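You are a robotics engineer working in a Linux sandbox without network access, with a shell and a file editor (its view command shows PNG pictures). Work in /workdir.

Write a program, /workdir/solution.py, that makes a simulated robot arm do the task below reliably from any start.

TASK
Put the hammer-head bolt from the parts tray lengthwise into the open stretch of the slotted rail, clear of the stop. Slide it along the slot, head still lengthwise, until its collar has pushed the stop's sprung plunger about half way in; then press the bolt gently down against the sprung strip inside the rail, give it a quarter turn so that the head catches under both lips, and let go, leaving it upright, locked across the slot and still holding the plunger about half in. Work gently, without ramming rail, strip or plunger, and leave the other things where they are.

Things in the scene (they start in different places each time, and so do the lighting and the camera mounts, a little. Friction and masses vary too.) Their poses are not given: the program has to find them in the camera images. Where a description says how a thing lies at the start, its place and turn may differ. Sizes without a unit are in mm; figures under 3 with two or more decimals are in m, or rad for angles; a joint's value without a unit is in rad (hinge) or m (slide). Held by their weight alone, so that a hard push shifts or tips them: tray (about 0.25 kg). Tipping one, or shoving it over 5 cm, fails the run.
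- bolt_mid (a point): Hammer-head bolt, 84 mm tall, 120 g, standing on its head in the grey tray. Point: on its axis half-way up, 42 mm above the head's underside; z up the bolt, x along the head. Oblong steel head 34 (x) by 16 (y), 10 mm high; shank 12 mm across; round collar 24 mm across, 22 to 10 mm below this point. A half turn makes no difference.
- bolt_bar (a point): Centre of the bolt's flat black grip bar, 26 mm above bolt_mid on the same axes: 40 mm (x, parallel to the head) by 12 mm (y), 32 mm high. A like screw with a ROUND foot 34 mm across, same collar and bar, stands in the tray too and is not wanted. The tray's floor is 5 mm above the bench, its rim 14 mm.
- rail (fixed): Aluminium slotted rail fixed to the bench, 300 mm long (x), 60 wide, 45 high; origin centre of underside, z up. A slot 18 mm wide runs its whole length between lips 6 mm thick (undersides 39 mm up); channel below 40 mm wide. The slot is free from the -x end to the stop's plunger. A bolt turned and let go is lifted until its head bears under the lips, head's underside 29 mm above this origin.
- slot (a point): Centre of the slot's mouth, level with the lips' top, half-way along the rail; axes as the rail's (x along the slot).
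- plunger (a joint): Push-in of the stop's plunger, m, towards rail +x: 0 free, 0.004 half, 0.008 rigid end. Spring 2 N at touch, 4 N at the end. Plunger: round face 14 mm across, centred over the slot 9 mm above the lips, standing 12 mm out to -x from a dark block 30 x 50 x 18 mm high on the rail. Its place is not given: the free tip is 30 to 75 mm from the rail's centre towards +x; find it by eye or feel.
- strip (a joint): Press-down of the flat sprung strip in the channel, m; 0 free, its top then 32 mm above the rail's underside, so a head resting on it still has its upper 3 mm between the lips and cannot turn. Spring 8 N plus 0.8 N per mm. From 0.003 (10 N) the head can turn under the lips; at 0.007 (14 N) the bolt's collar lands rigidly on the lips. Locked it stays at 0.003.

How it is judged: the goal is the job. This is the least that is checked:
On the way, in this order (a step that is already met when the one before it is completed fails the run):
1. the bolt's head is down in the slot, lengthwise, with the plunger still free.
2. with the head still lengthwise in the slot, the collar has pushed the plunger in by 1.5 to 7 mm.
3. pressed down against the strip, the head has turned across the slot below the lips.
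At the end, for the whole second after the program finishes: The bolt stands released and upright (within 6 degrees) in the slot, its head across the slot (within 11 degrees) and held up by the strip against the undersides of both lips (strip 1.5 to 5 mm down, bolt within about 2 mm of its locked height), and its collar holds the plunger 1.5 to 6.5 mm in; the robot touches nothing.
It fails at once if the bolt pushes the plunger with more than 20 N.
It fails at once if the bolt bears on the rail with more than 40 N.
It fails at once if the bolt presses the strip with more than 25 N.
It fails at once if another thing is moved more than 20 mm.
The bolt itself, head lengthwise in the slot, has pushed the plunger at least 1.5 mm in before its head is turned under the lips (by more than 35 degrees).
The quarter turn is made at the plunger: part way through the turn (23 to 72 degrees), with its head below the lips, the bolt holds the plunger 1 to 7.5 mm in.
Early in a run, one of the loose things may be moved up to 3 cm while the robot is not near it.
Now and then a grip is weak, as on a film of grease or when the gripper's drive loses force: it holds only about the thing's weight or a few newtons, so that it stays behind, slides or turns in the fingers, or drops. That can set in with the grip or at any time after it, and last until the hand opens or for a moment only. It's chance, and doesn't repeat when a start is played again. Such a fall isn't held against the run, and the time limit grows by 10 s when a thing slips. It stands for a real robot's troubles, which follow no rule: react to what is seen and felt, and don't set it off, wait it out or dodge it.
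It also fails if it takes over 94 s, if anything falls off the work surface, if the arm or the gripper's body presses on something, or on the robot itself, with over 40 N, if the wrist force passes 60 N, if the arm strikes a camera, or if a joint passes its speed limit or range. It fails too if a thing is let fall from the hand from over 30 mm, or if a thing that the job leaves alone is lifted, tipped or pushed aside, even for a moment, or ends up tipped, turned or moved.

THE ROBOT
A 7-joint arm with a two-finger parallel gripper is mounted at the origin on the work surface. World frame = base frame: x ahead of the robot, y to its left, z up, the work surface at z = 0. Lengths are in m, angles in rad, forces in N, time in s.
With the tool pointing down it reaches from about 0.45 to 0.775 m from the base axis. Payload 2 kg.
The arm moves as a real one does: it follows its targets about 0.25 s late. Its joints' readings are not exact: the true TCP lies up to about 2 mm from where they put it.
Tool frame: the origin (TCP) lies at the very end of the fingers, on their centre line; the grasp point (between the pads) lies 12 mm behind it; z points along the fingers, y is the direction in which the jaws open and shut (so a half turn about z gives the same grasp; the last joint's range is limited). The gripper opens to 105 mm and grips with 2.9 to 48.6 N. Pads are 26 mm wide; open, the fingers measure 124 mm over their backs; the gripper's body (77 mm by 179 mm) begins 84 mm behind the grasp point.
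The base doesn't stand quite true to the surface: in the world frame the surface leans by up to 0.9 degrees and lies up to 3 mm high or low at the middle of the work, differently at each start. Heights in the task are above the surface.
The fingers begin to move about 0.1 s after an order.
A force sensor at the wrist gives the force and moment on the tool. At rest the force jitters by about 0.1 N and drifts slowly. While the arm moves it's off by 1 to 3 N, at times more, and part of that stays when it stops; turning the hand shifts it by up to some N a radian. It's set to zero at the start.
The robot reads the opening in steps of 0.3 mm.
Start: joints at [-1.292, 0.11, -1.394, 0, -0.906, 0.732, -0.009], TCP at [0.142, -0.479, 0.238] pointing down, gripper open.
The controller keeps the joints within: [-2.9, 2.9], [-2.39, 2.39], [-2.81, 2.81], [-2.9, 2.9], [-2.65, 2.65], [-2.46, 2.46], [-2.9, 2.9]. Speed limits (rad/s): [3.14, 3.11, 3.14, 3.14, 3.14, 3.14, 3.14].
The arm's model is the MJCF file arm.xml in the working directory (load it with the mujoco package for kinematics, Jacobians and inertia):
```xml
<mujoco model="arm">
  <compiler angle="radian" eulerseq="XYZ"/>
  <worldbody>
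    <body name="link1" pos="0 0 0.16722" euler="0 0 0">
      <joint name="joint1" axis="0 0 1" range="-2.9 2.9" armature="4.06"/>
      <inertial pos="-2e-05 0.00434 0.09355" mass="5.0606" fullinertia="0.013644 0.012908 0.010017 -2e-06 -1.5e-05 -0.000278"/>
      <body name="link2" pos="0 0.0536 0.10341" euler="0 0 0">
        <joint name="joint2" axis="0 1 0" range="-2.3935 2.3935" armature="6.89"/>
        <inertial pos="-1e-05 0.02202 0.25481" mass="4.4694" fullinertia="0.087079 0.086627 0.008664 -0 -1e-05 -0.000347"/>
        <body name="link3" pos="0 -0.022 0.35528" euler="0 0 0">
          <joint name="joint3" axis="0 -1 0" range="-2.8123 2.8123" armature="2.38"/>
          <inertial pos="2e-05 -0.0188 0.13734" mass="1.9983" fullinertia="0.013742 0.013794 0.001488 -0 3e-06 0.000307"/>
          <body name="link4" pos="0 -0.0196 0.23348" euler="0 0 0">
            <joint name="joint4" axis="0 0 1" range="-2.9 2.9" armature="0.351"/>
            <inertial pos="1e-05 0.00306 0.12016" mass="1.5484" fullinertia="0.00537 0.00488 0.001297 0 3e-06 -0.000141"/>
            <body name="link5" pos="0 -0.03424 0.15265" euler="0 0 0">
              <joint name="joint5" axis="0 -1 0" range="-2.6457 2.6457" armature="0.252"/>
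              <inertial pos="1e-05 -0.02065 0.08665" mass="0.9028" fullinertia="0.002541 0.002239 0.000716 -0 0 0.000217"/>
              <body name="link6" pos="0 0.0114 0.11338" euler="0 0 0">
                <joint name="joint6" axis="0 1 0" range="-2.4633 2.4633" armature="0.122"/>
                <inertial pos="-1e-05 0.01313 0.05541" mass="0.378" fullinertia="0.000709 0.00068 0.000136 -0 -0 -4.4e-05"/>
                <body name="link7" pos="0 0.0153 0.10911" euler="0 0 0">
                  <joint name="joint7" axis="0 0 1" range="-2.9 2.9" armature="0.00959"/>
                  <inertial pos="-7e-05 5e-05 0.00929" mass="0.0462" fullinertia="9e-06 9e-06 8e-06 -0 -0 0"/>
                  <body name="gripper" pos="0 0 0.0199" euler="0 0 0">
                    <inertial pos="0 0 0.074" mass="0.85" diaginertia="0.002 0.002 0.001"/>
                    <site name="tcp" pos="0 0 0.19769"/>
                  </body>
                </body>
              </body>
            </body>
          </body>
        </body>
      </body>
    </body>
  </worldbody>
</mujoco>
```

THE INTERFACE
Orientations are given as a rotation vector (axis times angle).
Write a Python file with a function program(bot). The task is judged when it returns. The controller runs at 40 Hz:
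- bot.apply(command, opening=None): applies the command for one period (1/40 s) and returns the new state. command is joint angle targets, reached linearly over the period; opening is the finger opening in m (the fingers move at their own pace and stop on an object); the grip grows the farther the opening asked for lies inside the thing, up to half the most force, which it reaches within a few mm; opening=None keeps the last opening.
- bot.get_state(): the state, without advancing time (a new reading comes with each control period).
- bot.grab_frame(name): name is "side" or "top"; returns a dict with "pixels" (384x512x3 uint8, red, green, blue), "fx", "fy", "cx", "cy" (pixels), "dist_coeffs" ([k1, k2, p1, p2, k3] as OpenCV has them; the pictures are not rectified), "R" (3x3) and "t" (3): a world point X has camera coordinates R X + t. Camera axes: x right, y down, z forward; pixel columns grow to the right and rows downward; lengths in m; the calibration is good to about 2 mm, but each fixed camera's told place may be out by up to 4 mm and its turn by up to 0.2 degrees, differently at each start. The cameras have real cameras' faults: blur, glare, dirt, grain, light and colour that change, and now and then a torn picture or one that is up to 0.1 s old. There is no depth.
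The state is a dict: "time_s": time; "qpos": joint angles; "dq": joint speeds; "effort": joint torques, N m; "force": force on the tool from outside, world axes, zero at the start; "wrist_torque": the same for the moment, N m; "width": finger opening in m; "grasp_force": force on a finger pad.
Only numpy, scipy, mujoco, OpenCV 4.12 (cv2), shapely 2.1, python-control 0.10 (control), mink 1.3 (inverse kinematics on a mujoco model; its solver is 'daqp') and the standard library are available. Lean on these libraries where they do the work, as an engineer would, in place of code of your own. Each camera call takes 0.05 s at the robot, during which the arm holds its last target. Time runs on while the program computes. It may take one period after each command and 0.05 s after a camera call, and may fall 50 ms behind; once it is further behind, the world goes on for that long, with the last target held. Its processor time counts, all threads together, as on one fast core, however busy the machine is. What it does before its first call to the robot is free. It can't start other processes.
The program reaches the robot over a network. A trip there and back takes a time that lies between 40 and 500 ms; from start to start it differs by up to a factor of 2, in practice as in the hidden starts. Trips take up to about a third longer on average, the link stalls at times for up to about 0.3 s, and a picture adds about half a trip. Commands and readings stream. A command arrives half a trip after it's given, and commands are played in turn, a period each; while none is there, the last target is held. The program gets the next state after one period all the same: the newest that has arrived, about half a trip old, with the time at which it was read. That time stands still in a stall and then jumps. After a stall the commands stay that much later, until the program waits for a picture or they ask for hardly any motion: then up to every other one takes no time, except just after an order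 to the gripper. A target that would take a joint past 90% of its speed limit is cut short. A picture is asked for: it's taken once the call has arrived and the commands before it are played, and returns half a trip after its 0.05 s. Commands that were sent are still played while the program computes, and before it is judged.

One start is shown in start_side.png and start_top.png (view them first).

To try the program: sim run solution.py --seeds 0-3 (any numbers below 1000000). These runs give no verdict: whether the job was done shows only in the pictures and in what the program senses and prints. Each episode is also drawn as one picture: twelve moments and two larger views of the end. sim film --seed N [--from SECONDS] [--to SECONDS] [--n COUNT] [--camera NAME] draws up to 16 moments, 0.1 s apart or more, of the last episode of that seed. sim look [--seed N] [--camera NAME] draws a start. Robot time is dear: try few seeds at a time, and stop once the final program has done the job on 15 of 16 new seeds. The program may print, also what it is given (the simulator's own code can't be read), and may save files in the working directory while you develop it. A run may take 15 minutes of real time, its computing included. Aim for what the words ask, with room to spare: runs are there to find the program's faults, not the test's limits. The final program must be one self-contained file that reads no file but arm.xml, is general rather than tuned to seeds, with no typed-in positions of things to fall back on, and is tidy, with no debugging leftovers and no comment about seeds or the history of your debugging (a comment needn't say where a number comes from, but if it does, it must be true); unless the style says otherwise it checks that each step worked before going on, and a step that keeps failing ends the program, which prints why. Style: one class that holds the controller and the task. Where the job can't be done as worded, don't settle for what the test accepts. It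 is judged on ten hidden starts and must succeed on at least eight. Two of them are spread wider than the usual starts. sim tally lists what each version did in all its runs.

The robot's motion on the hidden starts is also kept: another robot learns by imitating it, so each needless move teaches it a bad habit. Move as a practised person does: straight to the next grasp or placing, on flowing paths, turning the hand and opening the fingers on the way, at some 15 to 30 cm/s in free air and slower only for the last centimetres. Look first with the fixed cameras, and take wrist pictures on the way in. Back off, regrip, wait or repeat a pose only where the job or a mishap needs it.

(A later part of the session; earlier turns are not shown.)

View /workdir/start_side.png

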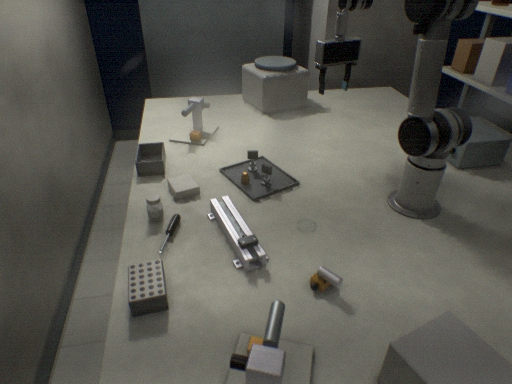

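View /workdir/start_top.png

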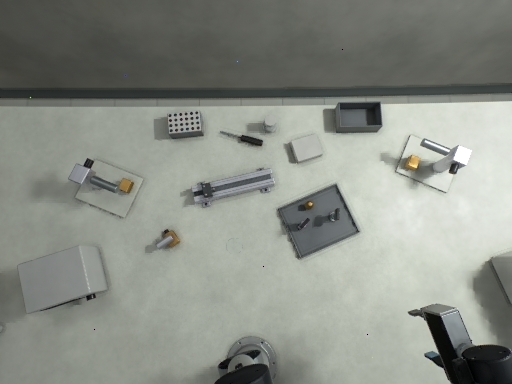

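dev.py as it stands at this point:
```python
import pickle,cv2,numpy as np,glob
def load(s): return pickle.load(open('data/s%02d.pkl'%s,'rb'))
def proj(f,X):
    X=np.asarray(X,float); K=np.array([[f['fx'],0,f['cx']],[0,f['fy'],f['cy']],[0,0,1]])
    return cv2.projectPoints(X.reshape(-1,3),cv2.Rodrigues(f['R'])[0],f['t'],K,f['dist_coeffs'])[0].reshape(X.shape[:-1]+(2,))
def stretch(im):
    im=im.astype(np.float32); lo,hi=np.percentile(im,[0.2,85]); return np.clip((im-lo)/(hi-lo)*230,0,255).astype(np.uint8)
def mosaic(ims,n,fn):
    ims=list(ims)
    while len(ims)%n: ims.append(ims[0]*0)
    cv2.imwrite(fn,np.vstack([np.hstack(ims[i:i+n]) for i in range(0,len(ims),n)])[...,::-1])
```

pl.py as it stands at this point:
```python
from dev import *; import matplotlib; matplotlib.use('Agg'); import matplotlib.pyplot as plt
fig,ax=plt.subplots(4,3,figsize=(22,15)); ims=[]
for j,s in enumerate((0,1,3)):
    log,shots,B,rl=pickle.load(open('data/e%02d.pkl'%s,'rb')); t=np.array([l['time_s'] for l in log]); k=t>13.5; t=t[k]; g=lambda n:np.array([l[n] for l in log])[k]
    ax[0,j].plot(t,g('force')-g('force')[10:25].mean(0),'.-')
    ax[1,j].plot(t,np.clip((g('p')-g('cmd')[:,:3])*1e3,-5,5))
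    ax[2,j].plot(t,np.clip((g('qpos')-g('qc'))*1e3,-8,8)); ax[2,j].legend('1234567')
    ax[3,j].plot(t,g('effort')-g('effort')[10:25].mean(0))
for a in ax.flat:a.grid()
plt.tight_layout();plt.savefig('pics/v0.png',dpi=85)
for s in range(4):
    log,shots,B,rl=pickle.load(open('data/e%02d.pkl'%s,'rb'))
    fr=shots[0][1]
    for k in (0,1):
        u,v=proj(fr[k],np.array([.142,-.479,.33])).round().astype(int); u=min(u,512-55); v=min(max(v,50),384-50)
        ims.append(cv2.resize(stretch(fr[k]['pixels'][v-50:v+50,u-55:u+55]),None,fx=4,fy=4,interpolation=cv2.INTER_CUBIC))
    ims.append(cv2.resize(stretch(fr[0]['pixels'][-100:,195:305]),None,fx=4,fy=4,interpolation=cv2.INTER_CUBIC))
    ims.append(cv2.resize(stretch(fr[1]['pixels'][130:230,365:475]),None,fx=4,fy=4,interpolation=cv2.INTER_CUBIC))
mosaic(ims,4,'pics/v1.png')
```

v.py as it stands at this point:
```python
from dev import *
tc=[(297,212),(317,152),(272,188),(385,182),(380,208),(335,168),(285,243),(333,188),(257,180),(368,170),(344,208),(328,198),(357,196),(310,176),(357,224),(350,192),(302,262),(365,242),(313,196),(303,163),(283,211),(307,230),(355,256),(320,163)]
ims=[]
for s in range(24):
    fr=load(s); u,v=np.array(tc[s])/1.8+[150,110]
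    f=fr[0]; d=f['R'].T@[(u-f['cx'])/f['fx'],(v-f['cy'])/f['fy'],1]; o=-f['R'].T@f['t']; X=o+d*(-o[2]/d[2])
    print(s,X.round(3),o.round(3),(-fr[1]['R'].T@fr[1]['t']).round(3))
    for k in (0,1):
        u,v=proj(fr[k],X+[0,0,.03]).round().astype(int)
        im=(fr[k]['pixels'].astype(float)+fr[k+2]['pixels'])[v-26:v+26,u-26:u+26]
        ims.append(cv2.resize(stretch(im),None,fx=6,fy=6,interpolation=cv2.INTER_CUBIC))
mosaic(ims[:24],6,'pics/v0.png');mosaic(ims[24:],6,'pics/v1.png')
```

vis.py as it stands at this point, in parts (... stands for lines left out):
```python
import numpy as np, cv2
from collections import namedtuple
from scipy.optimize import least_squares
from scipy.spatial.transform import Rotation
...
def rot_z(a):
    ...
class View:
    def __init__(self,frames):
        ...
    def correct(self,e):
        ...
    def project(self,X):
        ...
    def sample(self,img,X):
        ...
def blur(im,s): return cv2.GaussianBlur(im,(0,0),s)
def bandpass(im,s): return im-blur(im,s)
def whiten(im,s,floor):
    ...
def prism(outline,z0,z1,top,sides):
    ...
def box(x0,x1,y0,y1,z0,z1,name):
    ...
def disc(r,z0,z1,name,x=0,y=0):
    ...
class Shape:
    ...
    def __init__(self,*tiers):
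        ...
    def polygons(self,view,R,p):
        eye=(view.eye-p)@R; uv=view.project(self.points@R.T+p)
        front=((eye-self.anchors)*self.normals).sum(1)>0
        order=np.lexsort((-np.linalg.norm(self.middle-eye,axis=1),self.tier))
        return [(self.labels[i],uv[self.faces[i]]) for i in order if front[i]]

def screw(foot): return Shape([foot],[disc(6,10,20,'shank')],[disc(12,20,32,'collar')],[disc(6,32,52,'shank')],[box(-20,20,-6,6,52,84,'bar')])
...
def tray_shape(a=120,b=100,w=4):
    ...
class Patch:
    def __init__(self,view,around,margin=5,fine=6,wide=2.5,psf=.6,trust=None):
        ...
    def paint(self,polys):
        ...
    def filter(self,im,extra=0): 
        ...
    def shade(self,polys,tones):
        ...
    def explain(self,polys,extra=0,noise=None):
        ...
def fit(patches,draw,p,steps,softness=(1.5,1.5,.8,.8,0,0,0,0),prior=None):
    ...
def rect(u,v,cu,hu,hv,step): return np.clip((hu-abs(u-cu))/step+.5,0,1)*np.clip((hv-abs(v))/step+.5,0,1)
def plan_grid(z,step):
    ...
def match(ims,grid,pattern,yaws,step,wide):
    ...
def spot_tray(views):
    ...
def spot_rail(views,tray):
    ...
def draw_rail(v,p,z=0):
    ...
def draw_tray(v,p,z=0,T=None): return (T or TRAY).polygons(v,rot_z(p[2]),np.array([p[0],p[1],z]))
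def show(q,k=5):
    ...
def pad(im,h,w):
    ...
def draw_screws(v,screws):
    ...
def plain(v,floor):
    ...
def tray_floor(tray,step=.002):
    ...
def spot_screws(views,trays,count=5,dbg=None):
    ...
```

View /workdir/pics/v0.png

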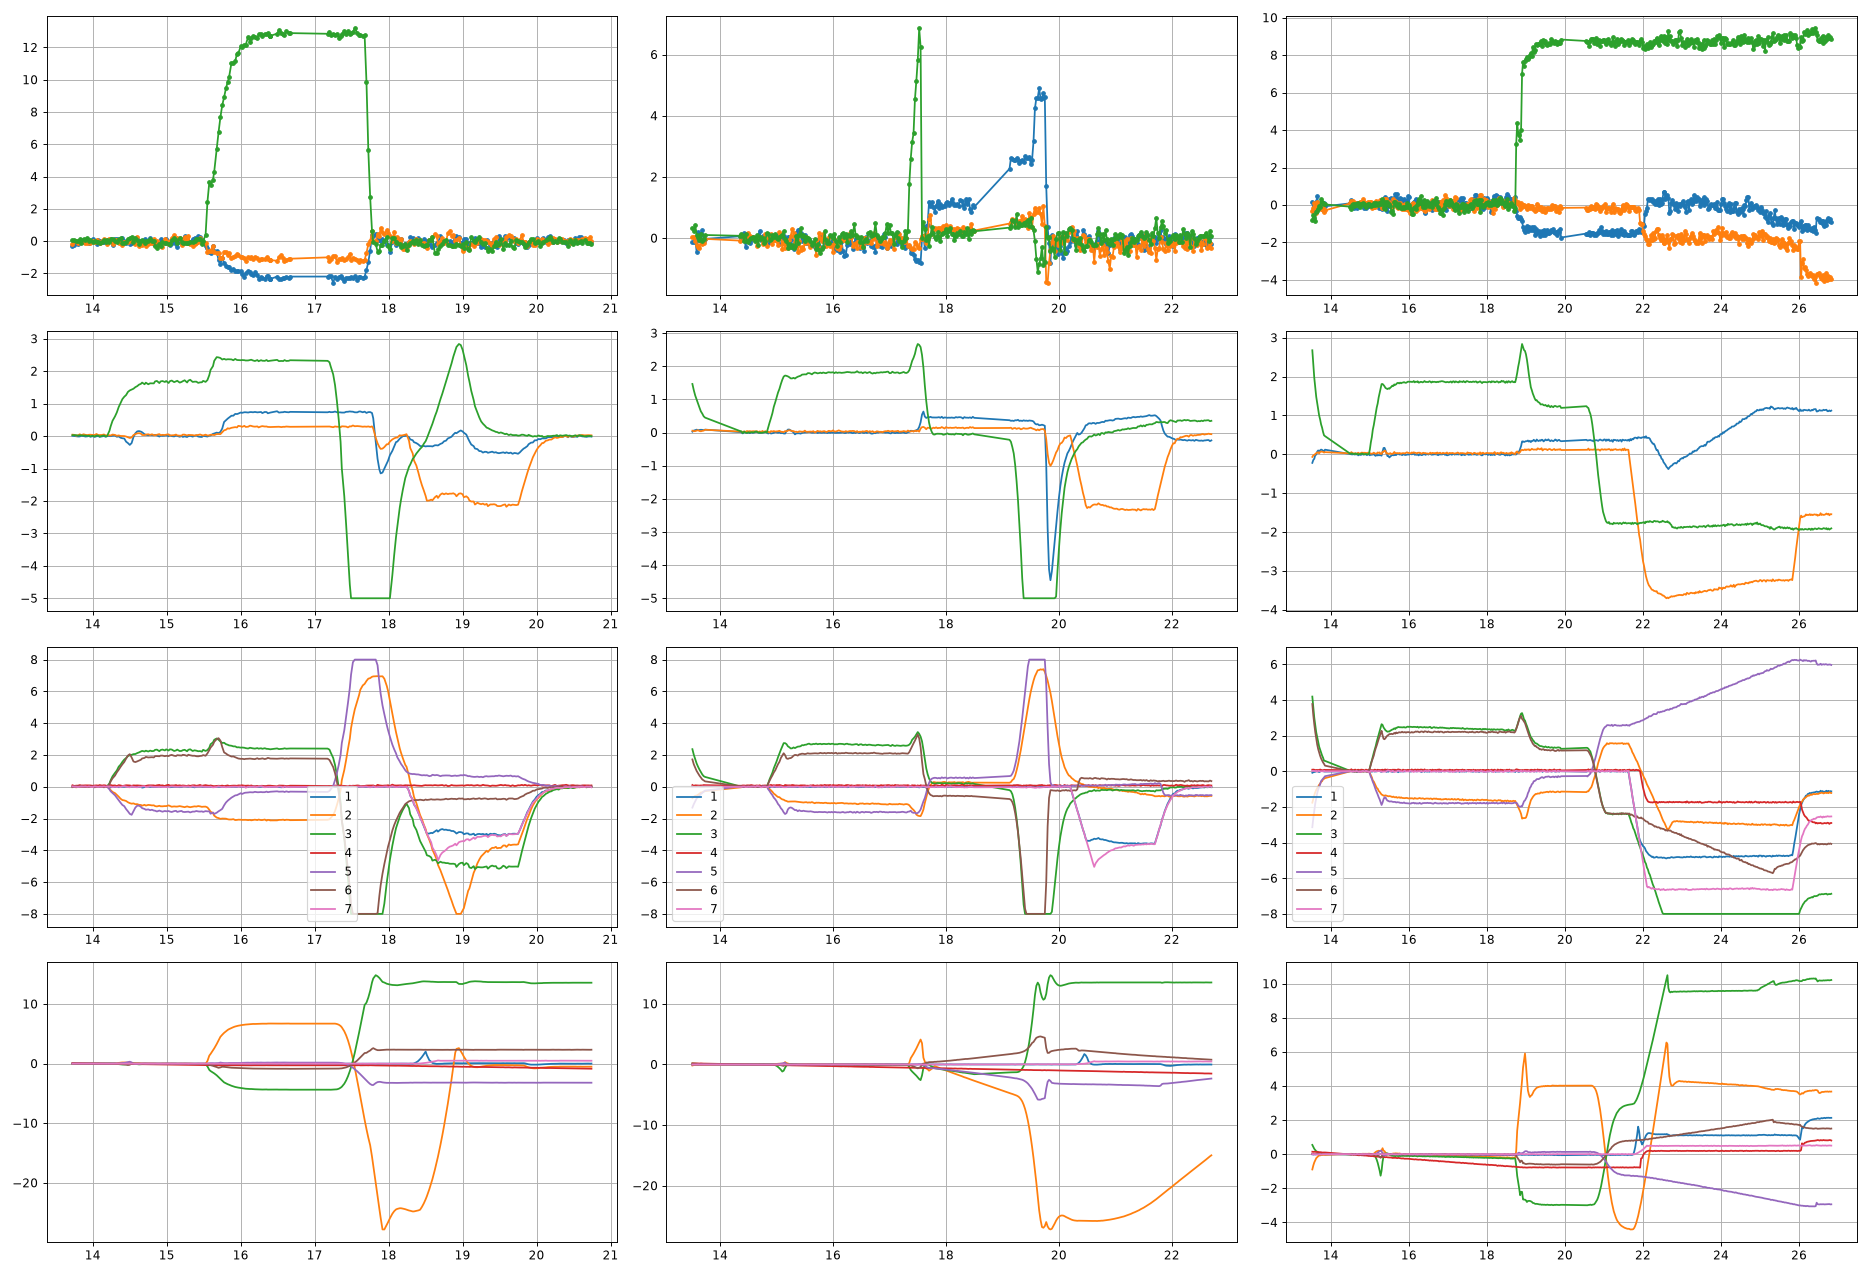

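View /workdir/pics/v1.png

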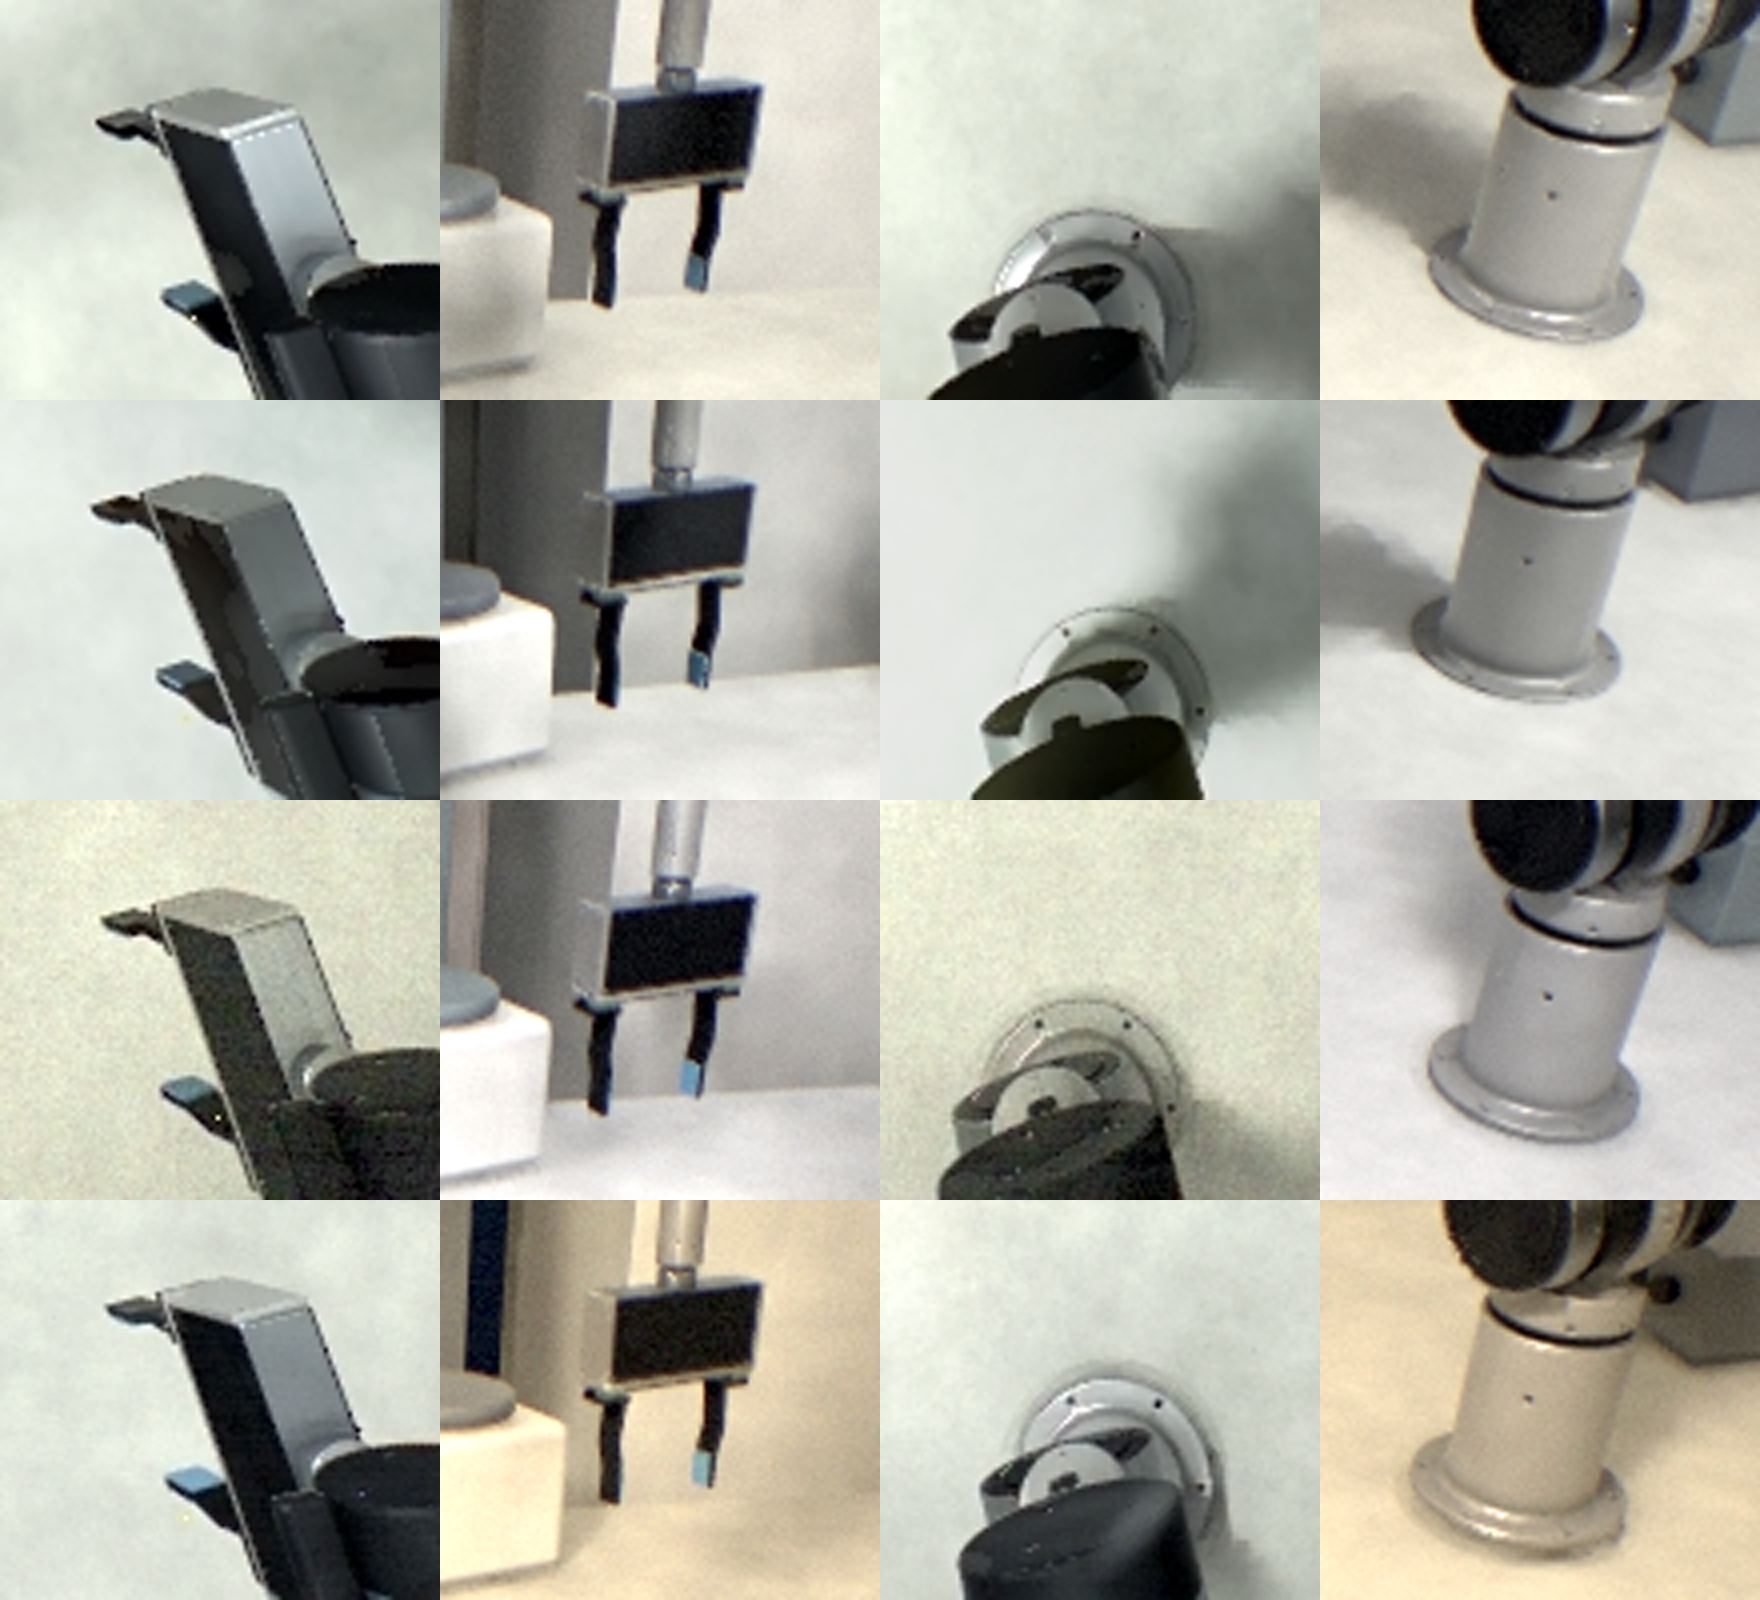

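```bash
cd /workdir; cat >> dev.py <<'E'
import mujoco
_m=mujoco.MjModel.from_xml_path('arm.xml'); _d=mujoco.MjData(_m)
def fk(q):
    _d.qpos[:]=q; mujoco.mj_kinematics(_m,_d); return _d.site_xpos[0].copy(),_d.site_xmat[0].reshape(3,3)@np.diag([1.,-1,-1])
Q0=np.array([-1.292, 0.1106, -1.3945, 0, -0.906, 0.7317, -0.009])
E
cat > g1.py <<'E'
from dev import *; from vis import *
import matplotlib; matplotlib.use('Agg'); import matplotlib.pyplot as plt
fig,ax=plt.subplots(2,4,figsize=(22,13)); ax=ax.ravel(); i=0
for s,tag in ((0,'rail'),(1,'rail'),(2,'rail'),(3,'rail'),(0,'hover'),(2,'hover'),(1,'hover'),(3,'off')):
    log,shots,B,rl=pickle.load(open('data/e%02d.pkl'%s,'rb')); _,fr,st=[x for x in shots if x[0]==tag][0]
    v=View(fr[1::2]); p,R=fk(st['qpos']); eye=(v.eye-p)@R
    a,b=np.meshgrid(np.arange(-110,110,.5),np.arange(220,-70,-.5))
    X=np.stack([a*0,a,b],-1) if abs(eye[0])>abs(eye[1]) else np.stack([a,a*0,b],-1)
    ax[i].imshow(stretch(cv2.remap(v.rgb**.6,v.project(X*MM@R.T+p).astype(np.float32),None,cv2.INTER_CUBIC)),extent=(-110,110,-70,220)); ax[i].set_title(str(eye.round(2))+' w%.0f'%(st['width']*1e3)); i+=1
plt.tight_layout();plt.savefig('pics/v0.png',dpi=88)
E
python g1.py
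```

View /workdir/pics/v0.png

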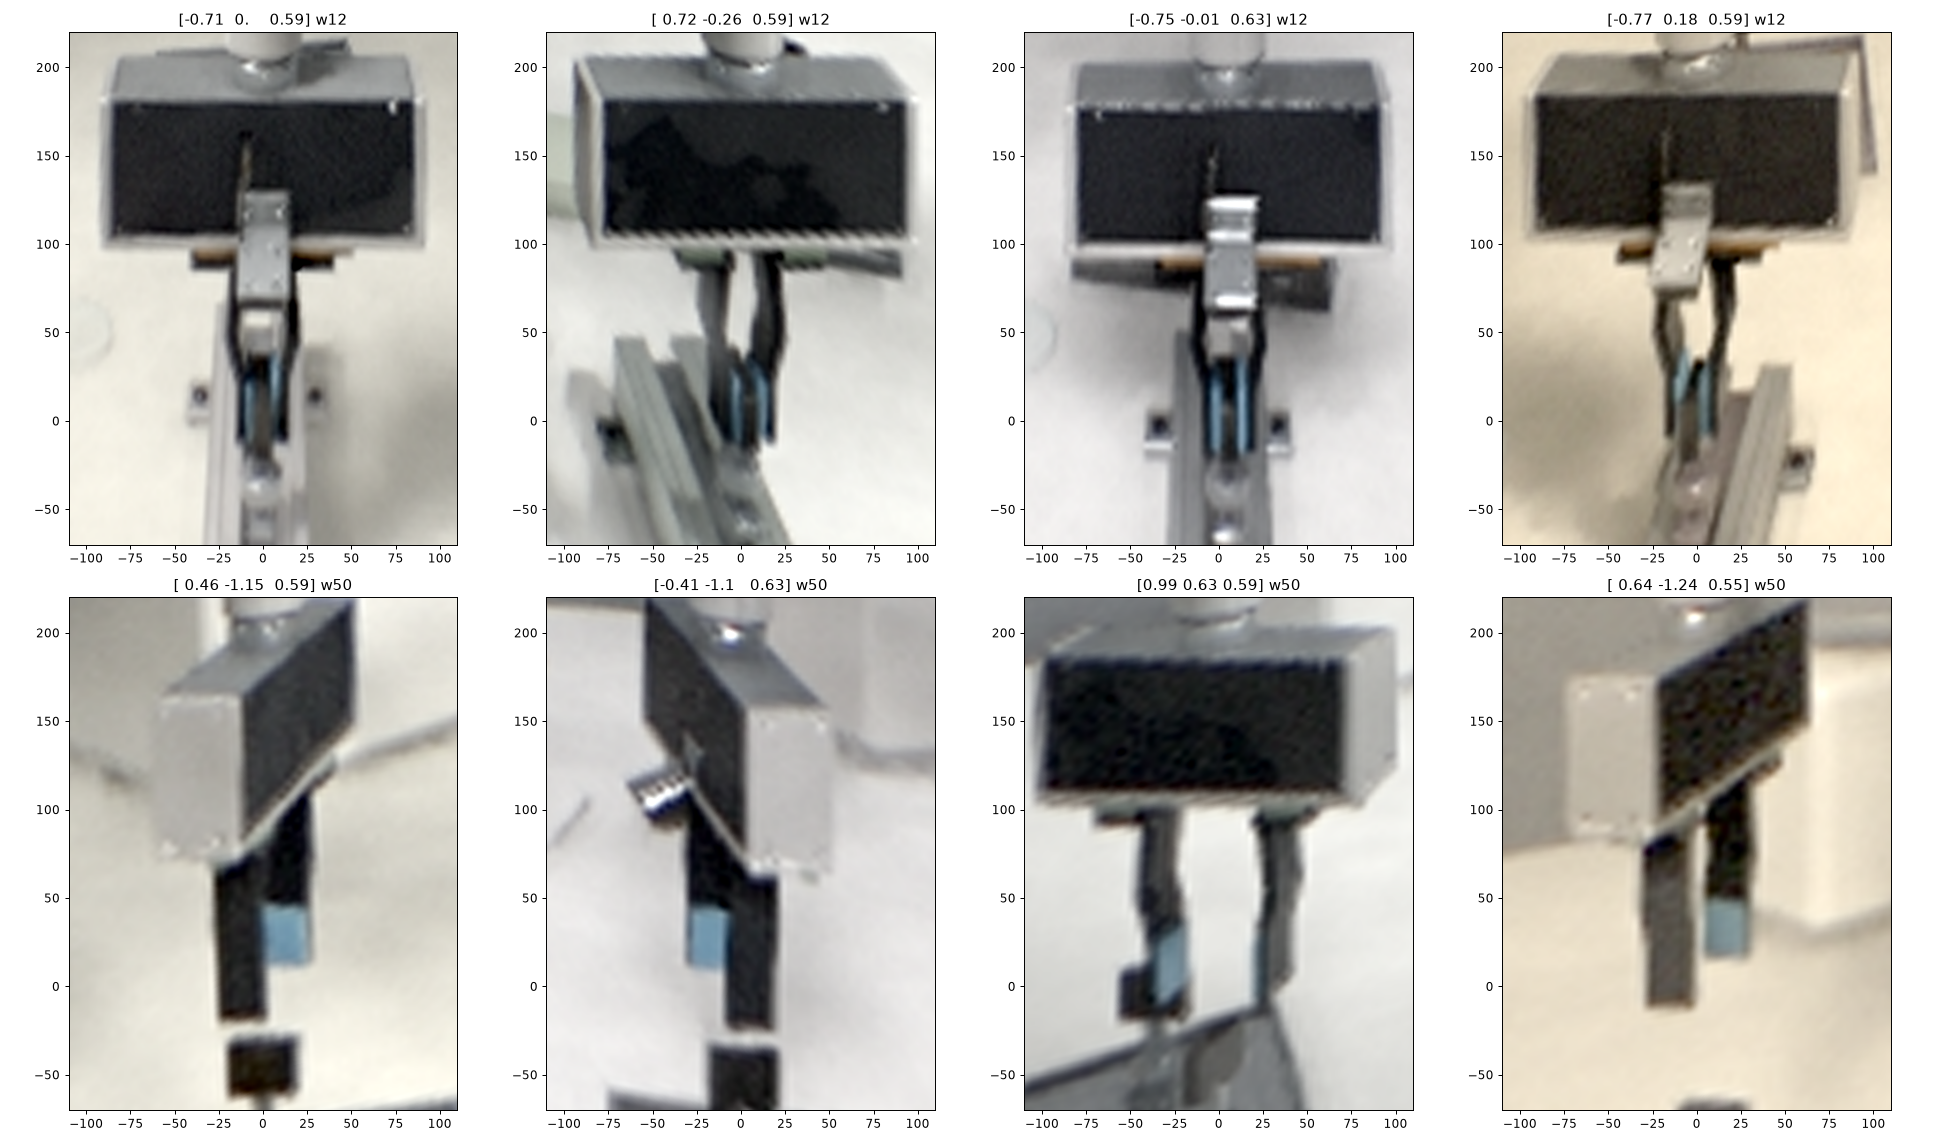

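```bash
cd /workdir; sed -i 's/order=np.lexsort((-np.linalg.norm(self.middle-eye,axis=1),self.tier))/order=np.lexsort((-abs(self.middle[:,1]-eye[1]),self.tier))/' vis.py; cat > g2.py <<'E'
from dev import *; from vis import *; import sys
np.set_printoptions(suppress=True,linewidth=200,precision=2)
def slab(outline,x0,x1,name):
    p=prism(outline,x0,x1,name+' edge',[name+' %d'%i for i in range(len(outline))])
    return p._replace(points=np.roll(p.points,1,1),normals=np.roll(p.normals,1,1))
names='bx by z0 z1 py pz0 pz1 fw pt ph ft k1 ui uo k2 fw2 cz cy0 cy1 cx'.split()
g0=np.array([24,86,110,195,80,117,193,13,3,31,9.5,55,7,16,96,14,104,0,32,18.])
def hand(g,w):
    bx,by,z0,z1,py,pz0,pz1,fw,pt,ph,ft,k1,ui,uo,k2,fw2,cz,cy0,cy1,cx=g; h=w*500
    low=[slab([(h,0),(h+pt,0),(h+pt,ph),(h,ph)],-fw,fw,'pad'),slab([(h+pt,0),(h+ft,0),(h+ft,ph),(h+pt,ph)],-fw,fw,'tip')]
    mid=[slab([(h+pt,ph),(h+ft,ph),(h+uo,k1),(h+ui,k1)],-fw,fw,'crank')]
    up=[slab([(h+ui,k1),(h+uo,k1),(h+uo,k2),(h+ui,k2)],-fw2,fw2,'finger')]
    car=[box(-cx,cx,h+cy0,h+cy1,k2,cz,'carriage')]
    both=lambda ps:ps+[p._replace(points=p.points*[-1,-1,1],normals=p.normals*[-1,-1,1],labels=[l+'b' for l in p.labels]) for p in ps]
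    panel=box(-bx-.1,bx+.1,-py,py,pz0,pz1,'panel'); panel=panel._replace(faces=panel.faces[2::2],normals=panel.normals[2::2],labels=panel.labels[2::2])
    return Shape(both(low),both(mid),both(up),both(car),[box(-bx,bx,-by,by,z0,z1,'body')],[panel],[disc(16,z1,z1+10,'neck')],[disc(21,z1+10,z1+60,'wrist')])
BRACKET=Shape([box(-58,-24,-15,15,92,150,'b')])
shots=[]
for s in range(24):
    fr=load(s)
    shots+=[('top',View(fr[0::2]),Q0,.1053)]
    if s<8: shots+=[('side',View(fr[1::2]),Q0,.1053)]
shots=[x for i,x in enumerate(shots) if x[0]=='side' or i%2==0]
for s in range(4):
    for tag,fr,st in pickle.load(open('data/e%02d.pkl'%s,'rb'))[1]:
        if tag in('off','hover','rail'): shots.append((tag+str(s),View(fr[1::2]),st['qpos'],st['width']))
def mask(v,p,R,tag):
    m=np.ones(v.grey.shape,np.uint8)
    if ((v.eye-p)@R)[0]<0.1: cv2.fillConvexPoly(m,cv2.convexHull(v.project(BRACKET.points@R.T+p).astype(np.int32)),0)
    if tag=='top':
        cv2.fillConvexPoly(m,cv2.convexHull(v.project(box(-75,75,-100,100,290,480,'').points@R.T+p).astype(np.int32)),0)
    return m
g=g0.copy(); offs=[np.zeros(2) for _ in shots]; psf=float(sys.argv[1])
for it in range(7):
    H=np.eye(len(g))*.3; G=(g0-g)*.3; ims=[]; tot={}
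    for i,(tag,v,q,w) in enumerate(shots):
        p,R=fk(q); Hd=hand(g,w); dr=lambda v,o,Hd=Hd:Hd.polygons(v,R,p+o@v.R[:2])
        P=Patch(v,[x for x in dr(v,offs[i]) if 'wrist' not in x[0]],margin=4,fine=6,wide=2,psf=psf,trust=mask(v,p,R,tag))
        offs[i],_=fit([P],dr,offs[i],[.001,.001],(1.5,1.5,1,1,.5,0,0) if it==0 else (0,0)); o=offs[i]
        c=P.explain(dr(v,o)); tot[tag[:2]=='to']=tot.get(tag[:2]=='to',0)+np.log(P.explain(dr(v,o),0,3.)); P.explain(dr(v,o))
        ds=[(dr(v,o+d),dr(v,o-d)) for d in np.eye(2)*.001]+[(dr(v,o,hand(g+d,w)),dr(v,o,hand(g-d,w))) for d in np.eye(len(g))]
        J=np.array([P.filter(P.shade(a,P.tones)-P.shade(b,P.tones)).ravel()/2 for a,b in ds]).T
        J=J-P.A@np.linalg.solve(P.N,(P.A.T*P.w)@J); h=(J.T*P.w)@J/P.noise**2; b=J.T@(P.w*P.r)/P.noise**2
        K=h[2:,:2]@np.linalg.inv(h[:2,:2]); H+=h[2:,2:]-K@h[:2,2:]; G+=b[2:]-K@b[:2]
        if i in(0,1,3,4) or (i>=len(shots)-12): ims.append(pad(show(P,2.7),290,620))
    g+=np.clip(1.5*np.linalg.solve(H,G),-3,3)
print(dict(zip(names,g.round(1).tolist())),tot)
if psf==.45:
  for (tag,*_),o in zip(shots,offs): print(tag,o*1e3,end='; ')
  mosaic(ims,3,'pics/v0.png')
E
export OMP_NUM_THREADS=1 OPENBLAS_NUM_THREADS=1; for p in .3 .45 .6; do python g2.py $p > g$p.log & done; wait; tail g.*log
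```

View /workdir/pics/v0.png

```text
==> g.3.log <==
{'bx': 21.2, 'by': 89.7, 'z0': 112.8, 'z1': 196.1, 'py': 83.4, 'pz0': 119.3, 'pz1': 194.1, 'fw': 12.5, 'pt': 3.1, 'ph': 31.9, 'ft': 8.9, 'k1': 53.7, 'ui': 6.9, 'uo': 14.3, 'k2': 98.5, 'fw2': 12.4, 'cz': 105.9, 'cy0': 3.8, 'cy1': 33.8, 'cx': 18.0} {True: np.float64(141.73718476137867), False: np.float64(180.70128541343672)}

==> g.45.log <==
{'bx': 21.1, 'by': 89.9, 'z0': 113.6, 'z1': 195.9, 'py': 83.5, 'pz0': 120.0, 'pz1': 194.9, 'fw': 12.3, 'pt': 3.0, 'ph': 32.1, 'ft': 8.8, 'k1': 53.2, 'ui': 6.8, 'uo': 14.1, 'k2': 98.9, 'fw2': 12.2, 'cz': 106.6, 'cy0': 4.1, 'cy1': 33.6, 'cx': 17.7} {True: np.float64(140.74743329982977), False: np.float64(179.27049578497164)}
top [-1.64 -2.68]; side [0.38 0.73]; top [-6.05  2.18]; side [ 0.69 -1.09]; top [-0.34 -4.07]; side [-5.95  5.  ]; top [2.79 0.14]; side [ 2.7  -4.81]; top [-0.79  4.13]; side [-2.89  1.31]; top [-1.82  2.01]; side [-1.    0.97]; top [2.54 1.4 ]; side [ 3.44 -1.49]; top [1.78 1.3 ]; side [-2.75 -1.91]; top [2.08 1.01]; top [0.15 0.6 ]; top [-2.91  0.38]; top [-1.57  2.2 ]; top [3.31 3.46]; top [-1.99 -0.75]; top [5.13 1.19]; top [2.17 2.84]; off0 [0.76 1.75]; hover0 [0.67 1.55]; rail0 [0.19 0.76]; off1 [0.42 0.33]; hover1 [0.29 0.56]; rail1 [-0.03  0.61]; off2 [-6.39  4.6 ]; hover2 [-6.28  4.55]; rail2 [-5.1   3.56]; off3 [ 1.54 -3.7 ]; hover3 [ 1.4 -3.6]; rail3 [ 0.49 -1.45]; 
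==> g.6.log <==
{'bx': 21.2, 'by': 89.7, 'z0': 114.1, 'z1': 196.2, 'py': 83.6, 'pz0': 120.4, 'pz1': 195.4, 'fw': 12.2, 'pt': 2.8, 'ph': 32.9, 'ft': 8.5, 'k1': 53.0, 'ui': 6.8, 'uo': 13.8, 'k2': 99.5, 'fw2': 12.2, 'cz': 106.9, 'cy0': 4.3, 'cy1': 33.4, 'cx': 17.6} {True: np.float64(142.8930371492055), False: np.float64(178.76118547588243)}
```

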